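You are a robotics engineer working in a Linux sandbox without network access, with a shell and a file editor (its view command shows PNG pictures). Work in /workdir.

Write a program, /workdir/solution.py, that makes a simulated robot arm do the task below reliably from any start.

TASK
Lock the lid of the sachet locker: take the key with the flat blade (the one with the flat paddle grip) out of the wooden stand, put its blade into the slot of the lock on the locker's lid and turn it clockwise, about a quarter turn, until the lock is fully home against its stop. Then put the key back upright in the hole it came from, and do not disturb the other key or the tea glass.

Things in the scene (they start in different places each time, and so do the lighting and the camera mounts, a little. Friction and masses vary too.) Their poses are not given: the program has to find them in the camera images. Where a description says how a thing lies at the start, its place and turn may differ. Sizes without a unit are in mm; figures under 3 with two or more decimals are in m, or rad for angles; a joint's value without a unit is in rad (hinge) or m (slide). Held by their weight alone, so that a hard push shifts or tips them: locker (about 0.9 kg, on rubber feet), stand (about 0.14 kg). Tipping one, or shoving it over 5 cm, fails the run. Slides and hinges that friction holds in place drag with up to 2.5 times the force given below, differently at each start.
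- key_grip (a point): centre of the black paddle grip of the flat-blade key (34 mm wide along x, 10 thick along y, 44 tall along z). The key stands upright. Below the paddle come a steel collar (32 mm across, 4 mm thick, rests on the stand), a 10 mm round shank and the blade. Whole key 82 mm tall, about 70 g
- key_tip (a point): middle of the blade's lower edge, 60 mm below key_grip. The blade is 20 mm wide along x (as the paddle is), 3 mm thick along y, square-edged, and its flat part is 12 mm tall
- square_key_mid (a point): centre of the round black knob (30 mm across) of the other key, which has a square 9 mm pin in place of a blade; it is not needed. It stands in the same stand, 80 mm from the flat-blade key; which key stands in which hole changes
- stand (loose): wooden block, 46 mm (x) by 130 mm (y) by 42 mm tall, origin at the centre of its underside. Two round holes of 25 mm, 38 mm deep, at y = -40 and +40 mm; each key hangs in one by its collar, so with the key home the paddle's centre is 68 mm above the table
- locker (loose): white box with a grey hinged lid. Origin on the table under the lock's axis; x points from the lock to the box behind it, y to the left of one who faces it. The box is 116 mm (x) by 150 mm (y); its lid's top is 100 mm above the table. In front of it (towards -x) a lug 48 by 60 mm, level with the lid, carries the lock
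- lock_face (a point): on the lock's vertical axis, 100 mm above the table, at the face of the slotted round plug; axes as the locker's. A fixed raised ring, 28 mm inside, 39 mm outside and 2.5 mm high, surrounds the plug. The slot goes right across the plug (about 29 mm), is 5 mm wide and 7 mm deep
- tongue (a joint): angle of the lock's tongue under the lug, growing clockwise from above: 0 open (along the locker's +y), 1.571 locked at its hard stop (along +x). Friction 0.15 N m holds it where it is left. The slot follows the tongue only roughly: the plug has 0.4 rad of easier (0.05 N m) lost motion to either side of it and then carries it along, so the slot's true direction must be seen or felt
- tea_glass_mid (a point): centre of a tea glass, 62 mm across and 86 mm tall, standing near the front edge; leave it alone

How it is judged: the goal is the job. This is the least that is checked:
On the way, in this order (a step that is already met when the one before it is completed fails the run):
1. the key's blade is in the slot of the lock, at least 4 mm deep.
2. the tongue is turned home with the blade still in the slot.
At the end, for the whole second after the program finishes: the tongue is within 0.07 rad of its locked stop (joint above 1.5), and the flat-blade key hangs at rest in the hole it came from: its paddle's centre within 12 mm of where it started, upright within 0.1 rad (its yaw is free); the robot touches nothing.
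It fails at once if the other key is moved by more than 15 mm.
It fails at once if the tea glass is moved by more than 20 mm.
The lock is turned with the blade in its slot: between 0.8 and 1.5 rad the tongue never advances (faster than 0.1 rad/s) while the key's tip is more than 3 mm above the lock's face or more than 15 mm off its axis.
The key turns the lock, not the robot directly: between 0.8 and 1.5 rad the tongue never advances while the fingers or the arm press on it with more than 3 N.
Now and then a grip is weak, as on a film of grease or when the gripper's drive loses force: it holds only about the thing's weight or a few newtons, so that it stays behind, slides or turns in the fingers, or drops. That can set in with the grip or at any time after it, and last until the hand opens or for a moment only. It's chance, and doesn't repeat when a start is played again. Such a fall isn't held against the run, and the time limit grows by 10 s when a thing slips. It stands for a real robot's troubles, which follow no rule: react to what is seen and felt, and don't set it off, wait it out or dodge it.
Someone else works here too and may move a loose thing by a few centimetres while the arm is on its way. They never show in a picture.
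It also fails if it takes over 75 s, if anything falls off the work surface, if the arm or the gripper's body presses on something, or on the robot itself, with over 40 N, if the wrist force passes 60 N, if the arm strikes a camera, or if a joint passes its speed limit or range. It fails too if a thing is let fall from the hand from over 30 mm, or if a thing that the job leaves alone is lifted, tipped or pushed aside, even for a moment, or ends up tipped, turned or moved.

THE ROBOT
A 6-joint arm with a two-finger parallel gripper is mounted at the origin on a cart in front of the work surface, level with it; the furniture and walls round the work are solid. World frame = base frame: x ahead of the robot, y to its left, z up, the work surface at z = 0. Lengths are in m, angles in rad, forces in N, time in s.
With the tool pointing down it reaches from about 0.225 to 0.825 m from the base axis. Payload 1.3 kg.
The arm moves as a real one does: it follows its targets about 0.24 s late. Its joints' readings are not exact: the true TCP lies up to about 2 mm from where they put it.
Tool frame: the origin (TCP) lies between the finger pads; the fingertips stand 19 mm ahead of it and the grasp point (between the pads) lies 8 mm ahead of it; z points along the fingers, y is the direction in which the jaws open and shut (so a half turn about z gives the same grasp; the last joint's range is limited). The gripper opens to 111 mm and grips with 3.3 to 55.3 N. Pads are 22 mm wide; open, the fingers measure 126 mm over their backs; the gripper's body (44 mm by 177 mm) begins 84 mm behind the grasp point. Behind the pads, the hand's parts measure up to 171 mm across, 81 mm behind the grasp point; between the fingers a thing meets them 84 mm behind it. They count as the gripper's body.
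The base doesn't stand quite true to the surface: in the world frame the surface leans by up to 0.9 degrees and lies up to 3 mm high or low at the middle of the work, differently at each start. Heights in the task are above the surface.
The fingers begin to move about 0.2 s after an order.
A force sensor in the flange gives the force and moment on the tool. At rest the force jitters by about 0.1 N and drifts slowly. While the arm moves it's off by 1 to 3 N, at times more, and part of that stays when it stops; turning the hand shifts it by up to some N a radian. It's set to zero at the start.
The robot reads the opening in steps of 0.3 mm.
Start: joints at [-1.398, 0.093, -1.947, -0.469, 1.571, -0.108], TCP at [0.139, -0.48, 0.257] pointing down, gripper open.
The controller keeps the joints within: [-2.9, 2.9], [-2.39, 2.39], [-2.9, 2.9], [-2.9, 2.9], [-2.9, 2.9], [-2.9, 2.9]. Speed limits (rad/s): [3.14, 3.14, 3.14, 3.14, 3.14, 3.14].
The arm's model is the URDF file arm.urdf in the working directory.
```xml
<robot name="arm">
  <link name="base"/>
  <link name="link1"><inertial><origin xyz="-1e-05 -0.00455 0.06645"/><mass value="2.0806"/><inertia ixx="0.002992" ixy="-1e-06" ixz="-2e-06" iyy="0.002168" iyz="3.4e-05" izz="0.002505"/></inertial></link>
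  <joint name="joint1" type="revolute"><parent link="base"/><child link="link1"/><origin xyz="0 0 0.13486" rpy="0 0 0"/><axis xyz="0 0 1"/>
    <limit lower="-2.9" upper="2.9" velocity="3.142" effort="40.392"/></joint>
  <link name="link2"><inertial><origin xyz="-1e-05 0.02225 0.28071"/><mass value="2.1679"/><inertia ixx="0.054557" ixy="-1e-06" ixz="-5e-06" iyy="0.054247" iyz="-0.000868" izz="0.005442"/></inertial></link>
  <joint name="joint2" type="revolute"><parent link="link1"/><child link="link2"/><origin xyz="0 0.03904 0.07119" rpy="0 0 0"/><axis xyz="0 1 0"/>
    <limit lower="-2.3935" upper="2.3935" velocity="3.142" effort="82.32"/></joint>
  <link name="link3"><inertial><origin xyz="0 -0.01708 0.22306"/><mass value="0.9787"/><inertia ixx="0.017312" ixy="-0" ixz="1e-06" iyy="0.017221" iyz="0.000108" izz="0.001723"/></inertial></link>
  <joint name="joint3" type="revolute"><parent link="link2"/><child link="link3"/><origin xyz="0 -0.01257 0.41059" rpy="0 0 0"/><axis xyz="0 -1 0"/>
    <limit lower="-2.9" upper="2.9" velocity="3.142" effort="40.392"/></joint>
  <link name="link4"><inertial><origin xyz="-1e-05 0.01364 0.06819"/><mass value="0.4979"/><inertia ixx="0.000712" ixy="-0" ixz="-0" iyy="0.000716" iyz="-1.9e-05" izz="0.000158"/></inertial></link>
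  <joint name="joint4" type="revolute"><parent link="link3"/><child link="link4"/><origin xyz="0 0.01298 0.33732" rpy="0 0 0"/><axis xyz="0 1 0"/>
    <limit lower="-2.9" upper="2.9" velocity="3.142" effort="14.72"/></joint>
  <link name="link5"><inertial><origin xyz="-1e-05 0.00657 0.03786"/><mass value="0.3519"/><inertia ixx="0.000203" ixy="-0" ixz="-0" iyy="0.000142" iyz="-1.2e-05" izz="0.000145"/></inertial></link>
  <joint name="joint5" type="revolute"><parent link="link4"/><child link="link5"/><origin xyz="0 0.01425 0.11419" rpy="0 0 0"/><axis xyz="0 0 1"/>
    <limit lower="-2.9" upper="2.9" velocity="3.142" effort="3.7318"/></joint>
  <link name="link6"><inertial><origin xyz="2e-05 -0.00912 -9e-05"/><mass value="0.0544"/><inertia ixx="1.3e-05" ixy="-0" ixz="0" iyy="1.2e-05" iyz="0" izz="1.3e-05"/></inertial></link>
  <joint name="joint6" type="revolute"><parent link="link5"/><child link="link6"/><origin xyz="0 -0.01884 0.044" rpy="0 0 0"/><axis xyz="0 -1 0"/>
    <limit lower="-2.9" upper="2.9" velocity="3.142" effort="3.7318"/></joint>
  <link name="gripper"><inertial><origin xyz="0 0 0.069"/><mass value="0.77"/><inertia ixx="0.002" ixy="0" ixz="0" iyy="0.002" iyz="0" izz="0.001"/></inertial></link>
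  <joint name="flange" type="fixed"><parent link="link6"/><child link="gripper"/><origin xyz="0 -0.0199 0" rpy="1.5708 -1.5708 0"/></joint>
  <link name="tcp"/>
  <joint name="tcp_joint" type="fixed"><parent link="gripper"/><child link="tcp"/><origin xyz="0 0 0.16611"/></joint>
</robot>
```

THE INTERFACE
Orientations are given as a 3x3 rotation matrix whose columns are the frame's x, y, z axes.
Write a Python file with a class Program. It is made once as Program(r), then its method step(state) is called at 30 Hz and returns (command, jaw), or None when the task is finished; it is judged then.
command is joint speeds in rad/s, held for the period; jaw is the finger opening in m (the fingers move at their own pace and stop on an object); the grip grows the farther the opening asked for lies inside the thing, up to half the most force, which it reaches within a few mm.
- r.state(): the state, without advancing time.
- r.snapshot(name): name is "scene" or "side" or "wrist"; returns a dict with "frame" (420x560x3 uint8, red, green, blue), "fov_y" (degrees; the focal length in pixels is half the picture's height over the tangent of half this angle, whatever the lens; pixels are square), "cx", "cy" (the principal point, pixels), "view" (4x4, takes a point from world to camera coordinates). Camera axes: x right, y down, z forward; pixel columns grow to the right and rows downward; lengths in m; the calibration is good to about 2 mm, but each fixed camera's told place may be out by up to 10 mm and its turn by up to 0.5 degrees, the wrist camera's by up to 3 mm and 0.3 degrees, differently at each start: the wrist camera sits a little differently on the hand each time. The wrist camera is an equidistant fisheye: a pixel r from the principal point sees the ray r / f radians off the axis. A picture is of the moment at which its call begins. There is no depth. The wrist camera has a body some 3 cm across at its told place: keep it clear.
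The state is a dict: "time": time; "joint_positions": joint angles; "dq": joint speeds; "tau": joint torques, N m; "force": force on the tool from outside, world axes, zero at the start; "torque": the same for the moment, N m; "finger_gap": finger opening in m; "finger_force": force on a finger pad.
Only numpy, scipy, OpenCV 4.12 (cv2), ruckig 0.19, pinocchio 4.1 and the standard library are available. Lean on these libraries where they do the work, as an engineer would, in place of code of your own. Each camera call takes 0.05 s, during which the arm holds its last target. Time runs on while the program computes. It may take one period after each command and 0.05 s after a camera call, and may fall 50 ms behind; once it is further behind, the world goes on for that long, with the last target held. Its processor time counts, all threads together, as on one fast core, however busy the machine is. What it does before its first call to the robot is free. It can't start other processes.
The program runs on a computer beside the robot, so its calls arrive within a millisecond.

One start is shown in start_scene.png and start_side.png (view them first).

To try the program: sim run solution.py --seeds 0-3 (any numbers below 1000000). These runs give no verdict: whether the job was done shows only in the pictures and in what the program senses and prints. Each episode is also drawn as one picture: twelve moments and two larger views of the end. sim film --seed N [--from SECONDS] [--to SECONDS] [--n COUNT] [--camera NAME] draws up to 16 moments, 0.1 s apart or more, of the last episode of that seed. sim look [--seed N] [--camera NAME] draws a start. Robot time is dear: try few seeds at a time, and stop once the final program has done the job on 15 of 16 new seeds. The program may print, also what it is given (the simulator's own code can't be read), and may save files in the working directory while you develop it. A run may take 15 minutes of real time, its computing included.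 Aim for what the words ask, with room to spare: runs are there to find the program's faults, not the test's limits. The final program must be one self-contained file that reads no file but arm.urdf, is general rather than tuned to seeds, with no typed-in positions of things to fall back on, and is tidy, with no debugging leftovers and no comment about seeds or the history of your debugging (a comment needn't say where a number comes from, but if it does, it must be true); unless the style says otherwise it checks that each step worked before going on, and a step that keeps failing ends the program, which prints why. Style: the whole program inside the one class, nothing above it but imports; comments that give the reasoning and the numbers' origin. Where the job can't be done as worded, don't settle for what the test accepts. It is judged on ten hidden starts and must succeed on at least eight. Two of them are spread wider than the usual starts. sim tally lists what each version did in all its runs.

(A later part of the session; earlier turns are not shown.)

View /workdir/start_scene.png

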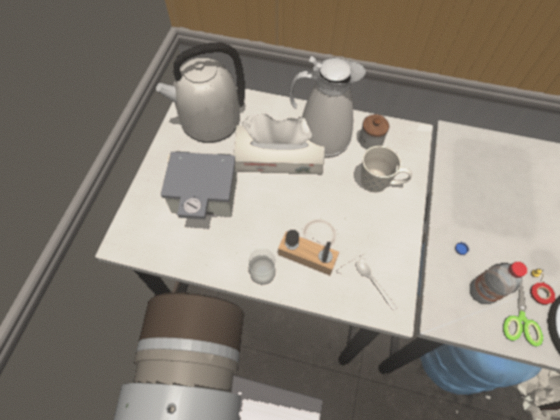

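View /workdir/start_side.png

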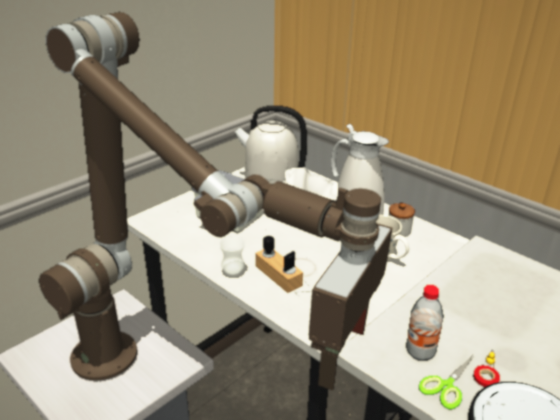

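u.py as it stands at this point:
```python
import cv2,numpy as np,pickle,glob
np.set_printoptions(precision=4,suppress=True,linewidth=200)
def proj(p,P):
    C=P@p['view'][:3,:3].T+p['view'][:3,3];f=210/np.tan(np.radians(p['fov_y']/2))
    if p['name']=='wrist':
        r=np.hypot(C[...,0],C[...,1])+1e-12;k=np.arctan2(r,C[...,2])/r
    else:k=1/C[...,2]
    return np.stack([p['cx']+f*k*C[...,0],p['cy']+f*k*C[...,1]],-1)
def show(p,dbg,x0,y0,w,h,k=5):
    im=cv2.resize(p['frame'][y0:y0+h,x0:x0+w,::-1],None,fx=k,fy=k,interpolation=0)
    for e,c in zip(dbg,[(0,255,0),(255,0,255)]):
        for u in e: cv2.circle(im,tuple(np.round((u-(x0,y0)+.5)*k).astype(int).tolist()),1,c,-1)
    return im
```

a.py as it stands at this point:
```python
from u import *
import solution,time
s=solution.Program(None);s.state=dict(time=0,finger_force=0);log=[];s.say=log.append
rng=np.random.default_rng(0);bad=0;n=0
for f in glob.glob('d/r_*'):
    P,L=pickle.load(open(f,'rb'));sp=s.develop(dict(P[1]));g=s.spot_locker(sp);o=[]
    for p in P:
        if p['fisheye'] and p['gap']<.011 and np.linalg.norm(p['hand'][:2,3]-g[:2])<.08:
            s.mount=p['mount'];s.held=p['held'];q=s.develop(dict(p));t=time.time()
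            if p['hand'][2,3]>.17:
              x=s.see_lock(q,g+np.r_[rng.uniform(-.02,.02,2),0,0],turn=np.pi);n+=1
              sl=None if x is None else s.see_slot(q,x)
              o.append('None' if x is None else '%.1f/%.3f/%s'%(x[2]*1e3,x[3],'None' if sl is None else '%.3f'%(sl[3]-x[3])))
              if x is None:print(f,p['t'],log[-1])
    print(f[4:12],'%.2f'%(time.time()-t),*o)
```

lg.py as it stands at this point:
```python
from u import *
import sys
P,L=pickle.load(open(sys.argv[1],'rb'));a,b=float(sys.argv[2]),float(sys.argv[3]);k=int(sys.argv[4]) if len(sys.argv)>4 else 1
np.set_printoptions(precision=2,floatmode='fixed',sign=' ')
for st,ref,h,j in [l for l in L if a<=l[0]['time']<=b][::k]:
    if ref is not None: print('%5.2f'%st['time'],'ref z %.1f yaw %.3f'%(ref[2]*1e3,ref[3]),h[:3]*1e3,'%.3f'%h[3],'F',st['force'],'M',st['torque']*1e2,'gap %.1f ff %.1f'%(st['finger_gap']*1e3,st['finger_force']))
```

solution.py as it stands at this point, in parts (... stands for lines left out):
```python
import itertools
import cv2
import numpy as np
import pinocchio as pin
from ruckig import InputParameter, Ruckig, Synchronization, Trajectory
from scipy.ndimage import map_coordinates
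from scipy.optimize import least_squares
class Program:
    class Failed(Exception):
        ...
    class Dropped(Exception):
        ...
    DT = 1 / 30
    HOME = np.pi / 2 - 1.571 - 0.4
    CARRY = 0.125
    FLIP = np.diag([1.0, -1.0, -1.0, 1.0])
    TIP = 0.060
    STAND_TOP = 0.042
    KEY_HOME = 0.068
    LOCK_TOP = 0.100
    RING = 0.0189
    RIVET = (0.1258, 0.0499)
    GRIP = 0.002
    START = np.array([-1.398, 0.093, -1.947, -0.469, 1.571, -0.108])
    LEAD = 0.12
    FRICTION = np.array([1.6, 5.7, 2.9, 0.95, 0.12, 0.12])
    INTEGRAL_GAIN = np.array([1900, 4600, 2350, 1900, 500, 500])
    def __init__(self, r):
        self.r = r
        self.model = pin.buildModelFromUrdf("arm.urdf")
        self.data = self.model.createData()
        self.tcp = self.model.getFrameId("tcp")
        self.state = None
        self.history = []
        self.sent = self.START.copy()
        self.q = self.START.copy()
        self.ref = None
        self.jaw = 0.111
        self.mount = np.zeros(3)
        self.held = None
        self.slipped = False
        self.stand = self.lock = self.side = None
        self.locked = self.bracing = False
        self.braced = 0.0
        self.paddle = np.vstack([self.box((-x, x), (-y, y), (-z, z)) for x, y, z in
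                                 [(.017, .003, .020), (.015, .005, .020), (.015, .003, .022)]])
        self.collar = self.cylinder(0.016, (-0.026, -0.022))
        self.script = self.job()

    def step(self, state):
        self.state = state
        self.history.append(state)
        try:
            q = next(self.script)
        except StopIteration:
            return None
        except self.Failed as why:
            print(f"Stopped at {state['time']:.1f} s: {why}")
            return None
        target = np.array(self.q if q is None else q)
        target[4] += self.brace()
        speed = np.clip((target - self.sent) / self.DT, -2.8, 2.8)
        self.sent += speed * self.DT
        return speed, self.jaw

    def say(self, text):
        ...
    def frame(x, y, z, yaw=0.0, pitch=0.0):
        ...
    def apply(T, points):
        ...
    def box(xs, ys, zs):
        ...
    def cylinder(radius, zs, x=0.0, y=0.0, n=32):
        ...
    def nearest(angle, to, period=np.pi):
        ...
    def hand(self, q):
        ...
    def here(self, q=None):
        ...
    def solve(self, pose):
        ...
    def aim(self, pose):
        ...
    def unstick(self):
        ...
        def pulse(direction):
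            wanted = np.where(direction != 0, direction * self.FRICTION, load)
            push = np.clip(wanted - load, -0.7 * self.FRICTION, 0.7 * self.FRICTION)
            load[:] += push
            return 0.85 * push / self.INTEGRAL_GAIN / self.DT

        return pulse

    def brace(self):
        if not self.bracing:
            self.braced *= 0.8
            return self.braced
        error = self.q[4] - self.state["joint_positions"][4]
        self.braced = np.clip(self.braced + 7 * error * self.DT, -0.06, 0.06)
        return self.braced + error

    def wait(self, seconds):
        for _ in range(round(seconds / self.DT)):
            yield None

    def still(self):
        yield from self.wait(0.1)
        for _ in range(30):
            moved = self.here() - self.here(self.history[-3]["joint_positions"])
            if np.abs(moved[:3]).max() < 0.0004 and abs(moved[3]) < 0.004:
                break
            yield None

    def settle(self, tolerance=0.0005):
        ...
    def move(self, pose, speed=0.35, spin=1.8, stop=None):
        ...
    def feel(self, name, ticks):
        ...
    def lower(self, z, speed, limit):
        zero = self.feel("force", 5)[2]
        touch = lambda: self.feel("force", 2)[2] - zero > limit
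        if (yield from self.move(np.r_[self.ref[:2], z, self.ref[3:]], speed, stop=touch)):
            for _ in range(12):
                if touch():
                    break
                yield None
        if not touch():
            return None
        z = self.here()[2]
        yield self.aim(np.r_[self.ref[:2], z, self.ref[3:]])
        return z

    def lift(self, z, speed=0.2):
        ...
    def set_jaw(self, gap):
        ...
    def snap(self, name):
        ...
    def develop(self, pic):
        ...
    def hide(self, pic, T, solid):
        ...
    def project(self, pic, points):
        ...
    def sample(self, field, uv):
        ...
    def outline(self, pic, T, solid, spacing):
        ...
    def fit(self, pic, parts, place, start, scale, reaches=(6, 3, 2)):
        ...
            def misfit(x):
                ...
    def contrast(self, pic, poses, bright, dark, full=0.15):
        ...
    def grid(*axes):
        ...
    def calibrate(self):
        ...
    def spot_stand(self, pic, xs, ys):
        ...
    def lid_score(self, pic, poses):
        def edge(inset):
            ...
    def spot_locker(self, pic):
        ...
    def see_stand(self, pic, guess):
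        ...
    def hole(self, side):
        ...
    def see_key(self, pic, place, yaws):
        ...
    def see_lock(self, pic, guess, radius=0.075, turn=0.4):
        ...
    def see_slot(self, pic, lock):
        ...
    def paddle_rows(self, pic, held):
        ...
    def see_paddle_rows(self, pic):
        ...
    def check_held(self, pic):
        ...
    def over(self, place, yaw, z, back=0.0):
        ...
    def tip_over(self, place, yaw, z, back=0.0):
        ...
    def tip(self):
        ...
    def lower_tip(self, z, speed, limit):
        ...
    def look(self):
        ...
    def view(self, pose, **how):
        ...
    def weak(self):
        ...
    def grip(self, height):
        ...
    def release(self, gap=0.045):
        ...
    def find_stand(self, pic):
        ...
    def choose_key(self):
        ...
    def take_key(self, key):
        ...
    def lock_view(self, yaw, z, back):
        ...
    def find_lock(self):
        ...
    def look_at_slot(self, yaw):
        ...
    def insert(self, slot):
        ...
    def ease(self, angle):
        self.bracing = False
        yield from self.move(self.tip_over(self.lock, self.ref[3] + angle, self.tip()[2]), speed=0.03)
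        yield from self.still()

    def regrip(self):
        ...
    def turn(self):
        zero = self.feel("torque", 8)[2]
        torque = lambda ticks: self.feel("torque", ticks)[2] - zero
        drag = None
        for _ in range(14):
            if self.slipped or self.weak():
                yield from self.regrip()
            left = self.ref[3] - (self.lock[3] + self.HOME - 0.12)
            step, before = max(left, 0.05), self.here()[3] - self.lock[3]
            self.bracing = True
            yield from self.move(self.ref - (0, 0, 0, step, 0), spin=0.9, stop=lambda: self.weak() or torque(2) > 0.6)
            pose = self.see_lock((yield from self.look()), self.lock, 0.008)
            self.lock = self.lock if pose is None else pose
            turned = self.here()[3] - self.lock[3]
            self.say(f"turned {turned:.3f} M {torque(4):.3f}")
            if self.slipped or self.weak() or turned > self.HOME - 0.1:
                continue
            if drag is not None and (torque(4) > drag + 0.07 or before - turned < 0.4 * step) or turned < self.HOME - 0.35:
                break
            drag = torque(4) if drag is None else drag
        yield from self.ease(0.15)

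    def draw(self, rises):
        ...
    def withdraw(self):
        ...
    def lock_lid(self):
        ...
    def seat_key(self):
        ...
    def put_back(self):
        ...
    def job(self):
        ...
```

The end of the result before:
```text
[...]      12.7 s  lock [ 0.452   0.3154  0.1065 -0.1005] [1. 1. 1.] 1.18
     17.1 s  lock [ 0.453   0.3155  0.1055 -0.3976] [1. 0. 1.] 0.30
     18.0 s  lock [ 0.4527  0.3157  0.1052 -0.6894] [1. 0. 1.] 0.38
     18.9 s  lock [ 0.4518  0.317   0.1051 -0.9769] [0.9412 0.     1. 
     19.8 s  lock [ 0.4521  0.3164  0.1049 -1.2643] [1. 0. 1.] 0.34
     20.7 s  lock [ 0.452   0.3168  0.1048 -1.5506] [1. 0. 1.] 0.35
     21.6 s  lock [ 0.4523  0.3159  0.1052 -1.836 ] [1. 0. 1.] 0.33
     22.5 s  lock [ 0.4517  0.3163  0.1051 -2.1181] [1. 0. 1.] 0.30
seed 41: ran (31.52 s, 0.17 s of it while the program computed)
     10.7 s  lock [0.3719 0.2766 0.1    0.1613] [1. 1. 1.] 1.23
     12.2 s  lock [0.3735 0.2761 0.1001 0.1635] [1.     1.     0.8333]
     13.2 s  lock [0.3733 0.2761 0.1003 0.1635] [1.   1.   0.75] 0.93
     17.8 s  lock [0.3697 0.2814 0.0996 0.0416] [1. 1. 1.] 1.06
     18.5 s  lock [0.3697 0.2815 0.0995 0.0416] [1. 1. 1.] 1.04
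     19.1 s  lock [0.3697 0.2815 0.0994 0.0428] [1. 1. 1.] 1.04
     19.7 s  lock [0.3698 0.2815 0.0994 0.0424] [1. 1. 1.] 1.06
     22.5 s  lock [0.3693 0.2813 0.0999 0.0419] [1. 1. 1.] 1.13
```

```bash
cd /workdir; cat > a.py <<'E'
from u import *
import solution
s=solution.Program(None);s.state=dict(time=0,finger_force=0)
ims=[]
for f,t,g in [('d/r_03b58080.pkl',17.1,[.452,.3154,.1065,-.1]),('d/r_03b58080.pkl',19.8,[.452,.3154,.1065,-.97]),('d/r_0400c4aa.pkl',17.2,[.4376,.295,.105,-.21]),('d/r_0400c4aa.pkl',22.6,[.4356,.298,.105,-.46])]:
    P,L=pickle.load(open(f,'rb'));p=min([p for p in P if p['fisheye']],key=lambda p:abs(p['t']-t));s.mount=p['mount'];s.held=p['held'];p=s.develop(dict(p))
    x=s.see_lock(p,np.array(g),.008)
    ims.append(show(p,s.dbg,0,0,480,300,2))
cv2.imwrite('m.png',np.vstack([np.hstack(ims[:2]),np.hstack(ims[2:])]))
E
python3 a.py;  python3 lg.py d/r_03b58080.pkl 14.4 18 4
```

View /workdir/m.png

```text
  0.0 s  lock [ 0.453   0.3155  0.1055 -0.3976] [1. 0. 1.] 0.31
  0.0 s  lock [ 0.4521  0.3164  0.1049 -1.2643] [1. 0. 1.] 0.36
  0.0 s  lock [ 0.4346  0.3013  0.1043 -0.4156] [1.     1.     0.3333] 0.99
  0.0 s  lock [ 0.4355  0.2982  0.1039 -0.4609] [0.96   0.6667 1.    ] 0.89
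14.41 ref z 162.6 yaw 0.803 [ 451.91  315.51  164.06] 0.803 F [-0.91 -0.68 -1.04] M [ 1.77 -0.63  1.81] gap 9.8 ff 27.5
14.54 ref z 161.2 yaw 0.803 [ 451.91  315.50  162.73] 0.803 F [-1.32 -1.06 -0.53] M [ 2.33  0.11  1.23] gap 9.8 ff 27.5
14.68 ref z 159.9 yaw 0.803 [ 452.37  315.76  162.12] 0.803 F [-1.72 -0.91  1.43] M [-2.20  8.40  1.42] gap 9.8 ff 27.5
14.81 ref z 162.1 yaw 0.803 [ 452.89  316.04  162.07] 0.803 F [-1.45 -1.42  2.76] M [-2.78  9.50  2.08] gap 9.8 ff 27.5
14.99 ref z 162.1 yaw 0.793 [ 452.87  316.03  162.07] 0.803 F [-1.25 -1.28  3.00] M [ 1.90  0.98  1.12] gap 9.8 ff 27.5
15.12 ref z 162.1 yaw 0.729 [ 452.64  315.93  162.02] 0.791 F [-0.94 -0.52  3.94] M [ 7.06 -9.72  2.91] gap 9.8 ff 27.5
15.26 ref z 162.1 yaw 0.616 [ 452.47  315.89  161.99] 0.732 F [-0.81 -0.49  4.45] M [ 3.83  0.25  4.23] gap 9.8 ff 27.5
15.39 ref z 162.1 yaw 0.496 [ 452.51  315.78  161.99] 0.628 F [-1.64 -0.07  4.46] M [ 1.81 -3.21  8.65] gap 9.8 ff 27.5
15.53 ref z 162.1 yaw 0.376 [ 452.50  315.79  161.99] 0.510 F [-0.97 -0.74  5.17] M [ 1.95 -3.82  8.09] gap 9.8 ff 27.5
15.66 ref z 162.1 yaw 0.256 [ 452.22  316.91  162.03] 0.397 F [-0.75  1.54  3.96] M [ 50.64 -43.43  38.58] gap 9.8 ff 27.7
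15.79 ref z 162.1 yaw 0.136 [ 451.65  317.59  162.03] 0.277 F [-0.16  1.74  2.64] M [ 54.05 -29.06  34.99] gap 9.8 ff 27.7
15.93 ref z 162.1 yaw 0.016 [ 451.97  317.02  162.02] 0.157 F [-1.28  1.80  2.74] M [ 57.08 -25.45  35.59] gap 9.8 ff 27.7
16.06 ref z 162.1 yaw -0.104 [ 452.61  315.87  162.00] 0.036 F [ 0.10  2.27  2.75] M [ 47.77 -32.80  32.41] gap 9.8 ff 27.7
16.19 ref z 162.1 yaw -0.224 [ 452.88  315.37  161.98] -0.084 F [ 0.35  0.59  2.16] M [ 34.38 -35.76  32.95] gap 9.8 ff 27.7
16.32 ref z 162.1 yaw -0.344 [ 452.80  315.55  161.98] -0.205 F [ 0.36  0.76  3.24] M [ 24.86 -41.89  30.00] gap 9.8 ff 27.7
16.46 ref z 162.1 yaw -0.464 [ 452.49  316.12  161.99] -0.324 F [ 1.09  0.61  3.31] M [ 23.40 -43.02  31.16] gap 9.8 ff 27.7
16.59 ref z 162.1 yaw -0.569 [ 452.48  316.12  161.99] -0.444 F [ 1.67  1.79  2.65] M [ 24.27 -43.51  31.48] gap 9.8 ff 27.7
16.73 ref z 162.1 yaw -0.616 [ 452.80  315.57  162.00] -0.548 F [ 1.62  0.49  2.05] M [ 23.77 -41.15  30.18] gap 9.8 ff 27.7
16.86 ref z 162.1 yaw -0.621 [ 453.06  315.08  161.99] -0.602 F [ 0.77  1.07  2.72] M [ 14.62 -45.14  29.27] gap 9.8 ff 27.7
16.99 ref z 162.1 yaw -0.621 [ 453.29  314.79  161.96] -0.620 F [ 1.19  1.09  3.87] M [  6.68 -42.94  30.94] gap 9.8 ff 27.7
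17.18 ref z 162.1 yaw -0.622 [ 453.42  314.59  161.96] -0.625 F [ 0.98  0.89  4.36] M [ 11.30 -48.60  33.10] gap 9.8 ff 27.7
17.31 ref z 162.1 yaw -0.654 [ 453.18  314.80  161.96] -0.625 F [ 2.21  1.23  3.91] M [ 27.40 -64.35  32.38] gap 9.8 ff 27.7
17.44 ref z 162.1 yaw -0.744 [ 452.90  314.90  161.94] -0.654 F [ 1.35  1.16  4.41] M [ 22.04 -60.86  37.14] gap 9.8 ff 27.7
17.57 ref z 162.1 yaw -0.848 [ 452.83  314.90  161.92] -0.737 F [ 0.75  0.96  4.54] M [ 15.32 -51.50  32.17] gap 9.8 ff 27.7
17.71 ref z 162.1 yaw -0.909 [ 453.00  314.60  161.91] -0.837 F [ 2.26  0.55  4.71] M [  9.79 -52.52  31.16] gap 9.8 ff 27.7
17.84 ref z 162.1 yaw -0.918 [ 452.86  314.81  161.90] -0.901 F [ 1.70  0.32  5.03] M [  5.68 -52.83  29.26] gap 9.8 ff 27.7
17.98 ref z 162.1 yaw -0.918 [ 452.78  314.98  161.86] -0.918 F [ 2.64 -0.02  4.48] M [ -1.07 -66.16  32.10] gap 9.8 ff 27.7
```

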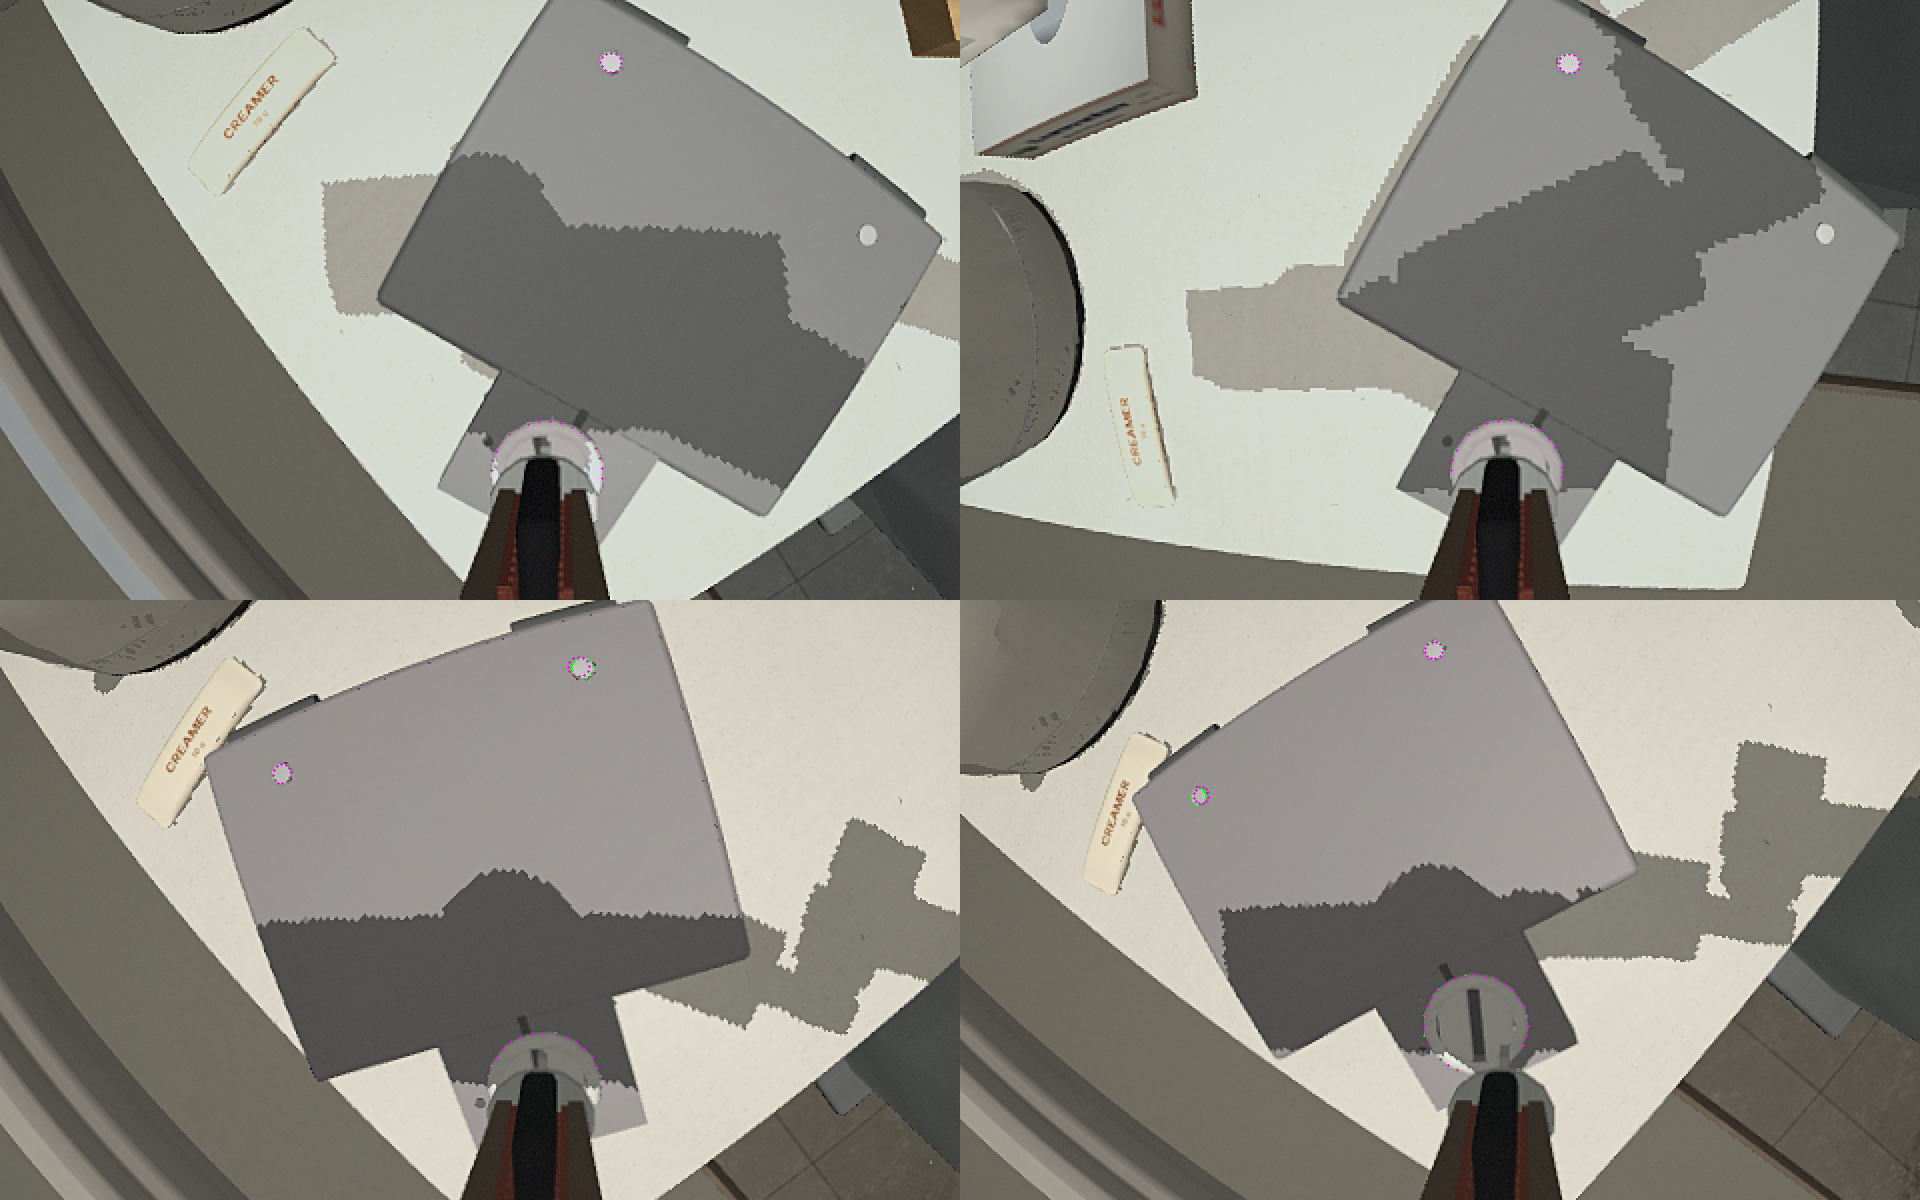

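```bash
cd /workdir; python3 - <<'E'
exec(open('ed.py').read())
rep("""        target = np.array(self.q if q is None else q)
        target[4] += self.brace()
""","""        target = (self.q if q is None else q) + self.brace()
""")
cut("    def brace(self):","    def wait(",'''    def brace(self):
        offset = np.zeros(6)
        if not self.press:
            self.braced *= 0.8
            offset[4] = self.braced
            return offset
        J = pin.computeFrameJacobian(self.model, self.data, self.q, self.tcp, pin.LOCAL_WORLD_ALIGNED)
        lack = self.press - (self.feel("force", 2)[2] - self.unloaded)
        offset = -4 * np.clip(lack, -5, 5) * J[2] / self.INTEGRAL_GAIN
        error = self.q[4] - self.state["joint_positions"][4]
        self.braced = np.clip(self.braced + 7 * error * self.DT, -0.06, 0.06)
        offset[4] = self.braced + error
        return offset

''')
rep("self.locked = self.bracing = False","self.locked = False\n        self.press = self.unloaded = 0.0")
rep("""        zero = self.feel("force", 5)[2]
        touch = lambda: self.feel("force", 2)[2] - zero > limit""","""        self.unloaded = self.feel("force", 5)[2]
        touch = lambda: self.feel("force", 2)[2] - self.unloaded > limit""")
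rep("self.bracing = True","self.press = 8.0")
rep("self.bracing = False","self.press = 0.0")
save()
E
sed -i 's/s.bracing/s.press/g' inj.py
cat solution.py tail.py > p3.py; cat >> p3.py <<'E'

_R=Program
class Program(_R):
    def turn(s):
        z0=s.here()[2]
        for f in (4,6,8,10,12,14,16,18):
            s.press=f
            yield from s.wait(1.0)
            print(f,'F',s.feel('force',6)-(0,0,s.unloaded),'dz %.2f'%((s.here()[2]-z0)*1e3),(s.here()-s.ref)[:2]*1e3)
            if s.here()[2]-z0<-.0015:break
        raise s.Failed('end')
E
for a in 39 12 4; do sim run p3.py --seeds $a | grep -e '^seed' -e ' F '; done
```

```text
seed 39: ran (24.21 s, 0.14 s of it while the program computed)
    4 F [-0.7852 -0.1368  6.0445] dz -0.13 [0.4208 0.5417]
    6 F [-0.6788 -0.1342  5.942 ] dz -0.13 [0.4303 0.5409]
    8 F [-0.7309 -0.0101  6.1259] dz -0.21 [0.2713 0.5353]
    10 F [-0.8075  0.0823  6.5799] dz -0.26 [0.1354 0.5333]
    12 F [-0.7148  0.0126  6.5748] dz -0.26 [0.142  0.5341]
    14 F [-0.7068 -0.0273  6.5182] dz -0.26 [0.1447 0.535 ]
    16 F [-0.695   0.0094  6.5741] dz -0.26 [0.1429 0.5356]
    18 F [-0.7484 -0.0538  6.5886] dz -0.26 [0.145  0.5339]
seed 39 drawn, picture: /workdir/pics/film_36_39.png
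seed 12: ran (25.09 s, 0.26 s of it while the program computed)
    4 F [2.4462 0.223  6.5301] dz -0.42 [0.2783 0.794 ]
    6 F [2.2222 0.653  6.3257] dz -0.40 [0.2713 0.7441]
    8 F [2.2365 0.4248 6.6722] dz -0.52 [0.0284 0.8479]
    10 F [2.3407 0.5953 6.8237] dz -0.59 [-0.0801  0.8664]
    12 F [2.4833 0.8766 6.7199] dz -0.62 [-0.1418  0.8687]
    14 F [2.374  0.8625 6.5925] dz -0.63 [-0.1593  0.8829]
    16 F [2.4379 0.815  6.5102] dz -0.62 [-0.1639  0.8844]
    18 F [2.3792 0.8421 6.5414] dz -0.63 [-0.1647  0.884 ]
seed 12 drawn, picture: /workdir/pics/film_37_12.png
seed 4: ran (24.89 s, 0.19 s of it while the program computed)
    4 F [5.6222 1.9265 5.7299] dz -0.04 [0.1528 0.057 ]
    6 F [4.9203 1.5605 6.1634] dz -0.08 [ 0.2335 -0.434 ]
    8 F [5.3851 1.2153 6.5861] dz -0.24 [-0.3708 -0.1731]
    10 F [5.0605 1.4876 7.1205] dz -0.20 [-0.1141 -0.4567]
    12 F [5.0762 1.3754 7.7403] dz -0.58 [-0.9381 -0.0291]
    14 F [4.5417 1.4046 7.9598] dz -0.67 [-1.0903  0.0144]
    16 F [4.6341 1.6015 8.1646] dz -0.62 [-0.9265 -0.1326]
    18 F [4.6158 1.4873 8.2407] dz -0.62 [-0.9289 -0.1361]
seed 4 drawn, picture: /workdir/pics/film_38_4.png
```

```bash
cd /workdir; python3 - <<'E'
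exec(open('ed.py').read())
cut("    def brace(self):","    def wait(",'''    def brace(self):
        offset = np.zeros(6)
        if self.press:
            lack = self.press - (self.feel("force", 2)[2] - self.unloaded)
            self.lean = np.clip(self.lean + 3 * lack * self.DT, 0, 25)
            offset[4] = self.q[4] - self.state["joint_positions"][4]
            self.braced = np.clip(self.braced + 7 * offset[4] * self.DT, -0.06, 0.06)
        else:
            self.lean, self.braced = 0.7 * self.lean, 0.8 * self.braced
        offset[4] += self.braced
        J = pin.computeFrameJacobian(self.model, self.data, self.q, self.tcp, pin.LOCAL_WORLD_ALIGNED)
        return offset - self.lean * J[2] / (self.INTEGRAL_GAIN / 4)

''')
rep("self.braced = 0.0\n","self.braced = self.lean = 0.0\n")
save()
E
sed -n '/^_R=/,$p' p3.py | sed "s/print(f,/print(f,'%.1f'%s.lean,/;s/(4,6,8,10,12,14,16,18)/(6,8,9,10,11,12,13,14,16,18)/" > t3.py; cat solution.py tail.py t3.py > p3.py
for a in 39 12 4; do sim run p3.py --seeds $a | grep -e '^seed.*ran' -e ' F '; done
```

```text
seed 39: ran (22.22 s, 0.18 s of it while the program computed)
    6 2.4 F [-0.8024 -0.1047  6.0873] dz -0.16 [0.1837 0.4133]
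    8 6.9 F [-1.0906  0.0759  7.328 ] dz -0.56 [-0.5462  0.4665]
    9 9.8 F [-1.503   0.4425  9.2548] dz -0.90 [-1.1071  0.2735]
    10 11.6 F [-2.0184  0.4869  9.9802] dz -1.15 [-1.4409  0.0787]
    11 13.2 F [-2.3696  0.2624 10.8864] dz -1.34 [-1.6843 -0.102 ]
    12 14.8 F [-2.9579  0.2662 12.3264] dz -1.68 [-2.0967 -0.3109]
seed 12: ran (20.98 s, 0.18 s of it while the program computed)
    6 0.0 F [2.322  0.2471 6.5784] dz -0.40 [0.2104 0.7503]
    8 4.6 F [2.3678 0.6665 6.4676] dz -0.43 [0.1536 0.7058]
    9 9.3 F [1.3048 0.1142 8.5082] dz -1.46 [-1.7443  1.2319]
    10 11.5 F [1.1079 0.1254 9.6378] dz -2.08 [-2.8491  1.545 ]
seed 4: ran (21.88 s, 0.18 s of it while the program computed)
    6 1.4 F [5.1706 2.3297 7.2766] dz -0.58 [-0.2869  0.4883]
    8 3.3 F [5.2981 2.5453 7.3209] dz -0.60 [-0.3154  0.4929]
    9 5.4 F [4.9753 2.8937 8.6526] dz -0.97 [-0.9523  0.5799]
    10 7.9 F [4.3547 3.3904 9.8093] dz -1.32 [-1.4937  0.5168]
    11 9.6 F [ 4.0521  3.4491 10.8765] dz -1.60 [-1.8186  0.2115]
```

```bash
cd /workdir; python3 lg.py d/r_0400c4aa.pkl 14.8 17.3 3; python3 lg.py d/r_03ef4ace.pkl 15.4 17.8 3; cat > t3.py <<'E'

_R=Program
class Program(_R):
    def turn(s):
        for f,step,sp in ((6.5,.55,.9),(6.5,.15,.9),(8.5,.15,.9),(10.5,.15,.9),(6.5,.15,.2)):
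            s.press=f
            yield from s.wait(1.0)
            yield from s.move(s.ref-(0,0,0,step,0),spin=sp)
            p=s.see_lock((yield from s.look()),s.lock,.008,.6);s.lock=p
            print(f,' F ',s.feel('force',6)-(0,0,s.unloaded),s.feel('torque',6),'rel %.3f lock %.3f'%(s.here()[3]-p[3],p[3]))
        raise s.Failed('end')
E
cat solution.py tail.py t3.py > p3.py;sim run p3.py --seeds 39 | grep -e '^seed.*ran' -e ' F '
```

```text
14.87 ref z 159.4 yaw 0.931 [ 438.78  295.35  159.39] 0.932 F [ 1.53 -2.99  2.90] M [-6.28 15.57 10.60] gap 9.8 ff 27.6
14.97 ref z 159.4 yaw 0.913 [ 438.73  295.31  159.38] 0.932 F [ 2.53 -2.79  2.67] M [  7.96 -10.88  10.14] gap 9.8 ff 27.6
15.07 ref z 159.4 yaw 0.858 [ 438.54  295.23  159.34] 0.920 F [ 2.82 -2.64  4.17] M [ 10.27 -13.30  10.82] gap 9.8 ff 27.6
15.17 ref z 159.4 yaw 0.775 [ 438.35  295.20  159.31] 0.884 F [ 3.00 -3.18  4.61] M [ 3.23 -2.19 10.41] gap 9.8 ff 27.6
15.27 ref z 159.4 yaw 0.685 [ 438.09  295.52  159.29] 0.815 F [ 1.99 -2.26  4.42] M [-1.30  8.49 10.17] gap 9.8 ff 27.6
15.37 ref z 159.4 yaw 0.595 [ 438.09  295.55  159.29] 0.731 F [ 2.15 -3.90  5.09] M [-0.54  4.65 15.93] gap 9.8 ff 27.6
15.47 ref z 159.4 yaw 0.505 [ 438.11  295.55  159.30] 0.642 F [ 0.75 -2.50  5.63] M [  0.78   2.06  14.14] gap 9.8 ff 27.6
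15.57 ref z 159.4 yaw 0.415 [ 438.12  295.53  159.30] 0.552 F [ 2.33 -2.45  5.12] M [ 2.72 -0.09 13.45] gap 9.8 ff 27.6
15.67 ref z 159.4 yaw 0.325 [ 438.12  295.55  159.30] 0.464 F [ 1.65 -2.47  4.25] M [  3.98   0.55  26.35] gap 9.8 ff 27.6
15.77 ref z 159.4 yaw 0.235 [ 437.90  295.75  159.29] 0.380 F [ 1.88 -2.29  3.77] M [ 4.20 -9.05 40.15] gap 9.8 ff 27.7
15.87 ref z 159.4 yaw 0.145 [ 437.21  296.36  159.15] 0.295 F [ 1.35 -2.99  3.83] M [  1.91 -29.79  41.30] gap 9.8 ff 27.7
15.97 ref z 159.4 yaw 0.055 [ 436.77  297.54  159.20] 0.204 F [ 3.18 -1.86  2.89] M [ 31.16 -52.20  38.87] gap 9.8 ff 27.7
16.07 ref z 159.4 yaw -0.035 [ 435.94  298.81  159.14] 0.115 F [ 2.72 -1.19  2.90] M [ 28.67 -46.60  38.65] gap 9.8 ff 27.7
16.17 ref z 159.4 yaw -0.125 [ 435.65  299.68  159.31] 0.025 F [ 3.57 -0.89  2.67] M [ 30.65 -52.43  36.46] gap 9.8 ff 27.7
16.27 ref z 159.4 yaw -0.215 [ 435.31  300.35  159.33] -0.065 F [ 3.32 -0.52  2.71] M [ 32.54 -53.99  37.25] gap 9.8 ff 27.7
16.37 ref z 159.4 yaw -0.305 [ 435.18  300.58  159.33] -0.154 F [ 2.88 -0.95  3.24] M [ 44.40 -47.43  38.79] gap 9.8 ff 27.7
16.47 ref z 159.4 yaw -0.395 [ 435.22  300.51  159.34] -0.244 F [ 2.14  0.93  2.36] M [ 71.99 -36.60  36.06] gap 9.8 ff 27.7
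16.57 ref z 159.4 yaw -0.485 [ 435.22  300.47  159.35] -0.333 F [ 2.03  0.96  2.80] M [ 93.24 -29.66  35.35] gap 9.8 ff 27.7
16.67 ref z 159.4 yaw -0.575 [ 435.20  300.46  159.36] -0.422 F [ 0.79  1.92  2.19] M [111.73 -25.16  35.94] gap 9.8 ff 27.8
16.77 ref z 159.4 yaw -0.658 [ 435.17  300.45  159.37] -0.512 F [ 0.78  2.45  1.23] M [124.24 -20.63  35.87] gap 9.8 ff 27.8
16.87 ref z 159.4 yaw -0.714 [ 435.16  300.45  159.37] -0.597 F [ 0.60  2.95  1.93] M [129.39 -20.68  34.14] gap 9.8 ff 27.8
16.97 ref z 159.4 yaw -0.733 [ 435.15  300.44  159.37] -0.665 F [ 0.06  4.71  2.31] M [133.99 -17.57  33.01] gap 9.8 ff 27.8
17.07 ref z 159.4 yaw -0.734 [ 435.14  300.44  159.36] -0.700 F [ 1.15  4.24  2.09] M [136.39 -17.31  33.42] gap 9.8 ff 27.7
17.17 ref z 159.4 yaw -0.734 [ 435.14  300.45  159.37] -0.711 F [ 0.87  4.33  2.34] M [137.51 -19.06  31.45] gap 9.8 ff 27.7
15.41 ref z 156.4 yaw 1.395 [ 374.16  277.17  156.26] 1.414 F [ 0.64 -1.15  3.79] M [-8.31  8.99  0.46] gap 9.8 ff 27.6
15.51 ref z 156.4 yaw 1.341 [ 374.08  277.12  156.24] 1.403 F [ 1.83 -0.72  4.06] M [  4.53 -14.32   2.35] gap 9.8 ff 27.6
15.61 ref z 156.4 yaw 1.258 [ 373.85  277.17  156.20] 1.365 F [ 0.92 -1.19  5.57] M [-4.25  5.13  1.92] gap 9.8 ff 27.6
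15.71 ref z 156.4 yaw 1.168 [ 373.45  277.60  156.16] 1.296 F [-0.18 -1.49  6.14] M [-16.18  25.78   3.45] gap 9.8 ff 27.6
15.81 ref z 156.4 yaw 1.078 [ 373.42  277.67  156.16] 1.212 F [-0.35 -0.99  5.92] M [-13.26  21.17   8.26] gap 9.8 ff 27.6
15.91 ref z 156.4 yaw 0.988 [ 373.45  277.67  156.17] 1.123 F [ 0.19 -1.65  6.65] M [-11.75  16.16   7.82] gap 9.8 ff 27.6
16.01 ref z 156.4 yaw 0.898 [ 373.43  277.73  156.17] 1.037 F [ 0.52 -1.70  5.41] M [-7.00  6.14 28.42] gap 9.8 ff 27.6
16.11 ref z 156.4 yaw 0.808 [ 373.29  277.92  156.19] 0.950 F [ 1.01 -1.09  4.21] M [  3.18 -13.04  29.43] gap 9.8 ff 27.7
16.21 ref z 156.4 yaw 0.718 [ 373.00  278.12  156.15] 0.862 F [ 2.34 -1.37  3.55] M [ 10.86 -24.03  28.61] gap 9.8 ff 27.6
16.31 ref z 156.4 yaw 0.628 [ 372.76  278.29  156.11] 0.775 F [ 2.26  0.13  2.94] M [ 15.60 -36.15  30.35] gap 9.8 ff 27.6
16.41 ref z 156.4 yaw 0.538 [ 372.41  278.92  156.13] 0.684 F [ 2.23 -0.14  3.47] M [ 11.54 -35.89  27.73] gap 9.8 ff 27.6
16.51 ref z 156.4 yaw 0.448 [ 371.70  280.14  156.14] 0.594 F [ 1.88 -0.71  3.65] M [ 13.53 -30.69  28.58] gap 9.8 ff 27.6
16.61 ref z 156.4 yaw 0.358 [ 371.24  280.94  156.16] 0.505 F [ 2.00 -0.26  3.54] M [ 18.24 -34.12  28.55] gap 9.8 ff 27.6
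16.71 ref z 156.4 yaw 0.268 [ 370.97  281.44  156.17] 0.415 F [ 2.07  1.32  3.49] M [ 22.69 -40.44  27.71] gap 9.8 ff 27.6
16.81 ref z 156.4 yaw 0.178 [ 370.85  281.64  156.18] 0.325 F [ 1.18 -0.57  3.78] M [ 22.36 -42.67  28.49] gap 9.8 ff 27.7
16.91 ref z 156.4 yaw 0.088 [ 370.83  281.67  156.19] 0.236 F [ 1.96 -0.24  3.54] M [ 34.08 -39.25  28.42] gap 9.8 ff 27.7
17.01 ref z 156.4 yaw -0.002 [ 370.86  281.61  156.19] 0.146 F [ 1.16  1.46  2.03] M [ 56.86 -29.38  28.28] gap 9.8 ff 27.7
17.11 ref z 156.4 yaw -0.092 [ 370.90  281.55  156.21] 0.056 F [-0.08  1.88  3.09] M [ 75.36 -20.04  28.25] gap 9.8 ff 27.7
17.21 ref z 156.4 yaw -0.182 [ 370.93  281.49  156.22] -0.034 F [-0.71  1.57  2.61] M [ 90.61 -11.44  28.53] gap 9.8 ff 27.7
17.31 ref z 156.4 yaw -0.268 [ 370.96  281.44  156.22] -0.123 F [-1.03  2.79  2.78] M [103.39  -5.07  28.16] gap 9.8 ff 27.7
17.41 ref z 156.4 yaw -0.330 [ 370.98  281.38  156.22] -0.211 F [-0.27  3.96  3.66] M [ 113.52    1.53   28.65] gap 9.8 ff 27.7
17.51 ref z 156.4 yaw -0.354 [ 371.01  281.34  156.23] -0.283 F [-0.68  4.15  2.37] M [ 121.91    6.76   26.79] gap 9.8 ff 27.7
17.61 ref z 156.4 yaw -0.357 [ 371.03  281.31  156.24] -0.323 F [-0.44  4.61  2.47] M [ 128.13   11.47   26.21] gap 9.8 ff 27.7
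17.71 ref z 156.4 yaw -0.357 [ 371.06  281.20  156.24] -0.337 F [-0.66  4.80  3.25] M [ 126.74   21.36   25.87] gap 9.8 ff 27.7
seed 39: ran (25.73 s, 0.15 s of it while the program computed)
    6.5  F  [-0.5465  2.6965  5.9252] [ 0.6754 -0.1554  0.3533] rel 0.516 lock -0.256
    6.5  F  [-0.1559  1.9768  6.977 ] [ 0.5357 -0.2732  0.3484] rel 0.516 lock -0.409
    8.5  F  [0.2191 3.6247 7.9135] [ 0.9254 -0.3416  0.3921] rel 0.368 lock -0.409
    10.5  F  [-0.6736  4.032  10.2071] [ 0.9955 -0.093   0.3892] rel 0.215 lock -0.407
    6.5  F  [-0.1391  3.902   8.9361] [ 1.0586 -0.1659  0.3829] rel 0.068 lock -0.409
```

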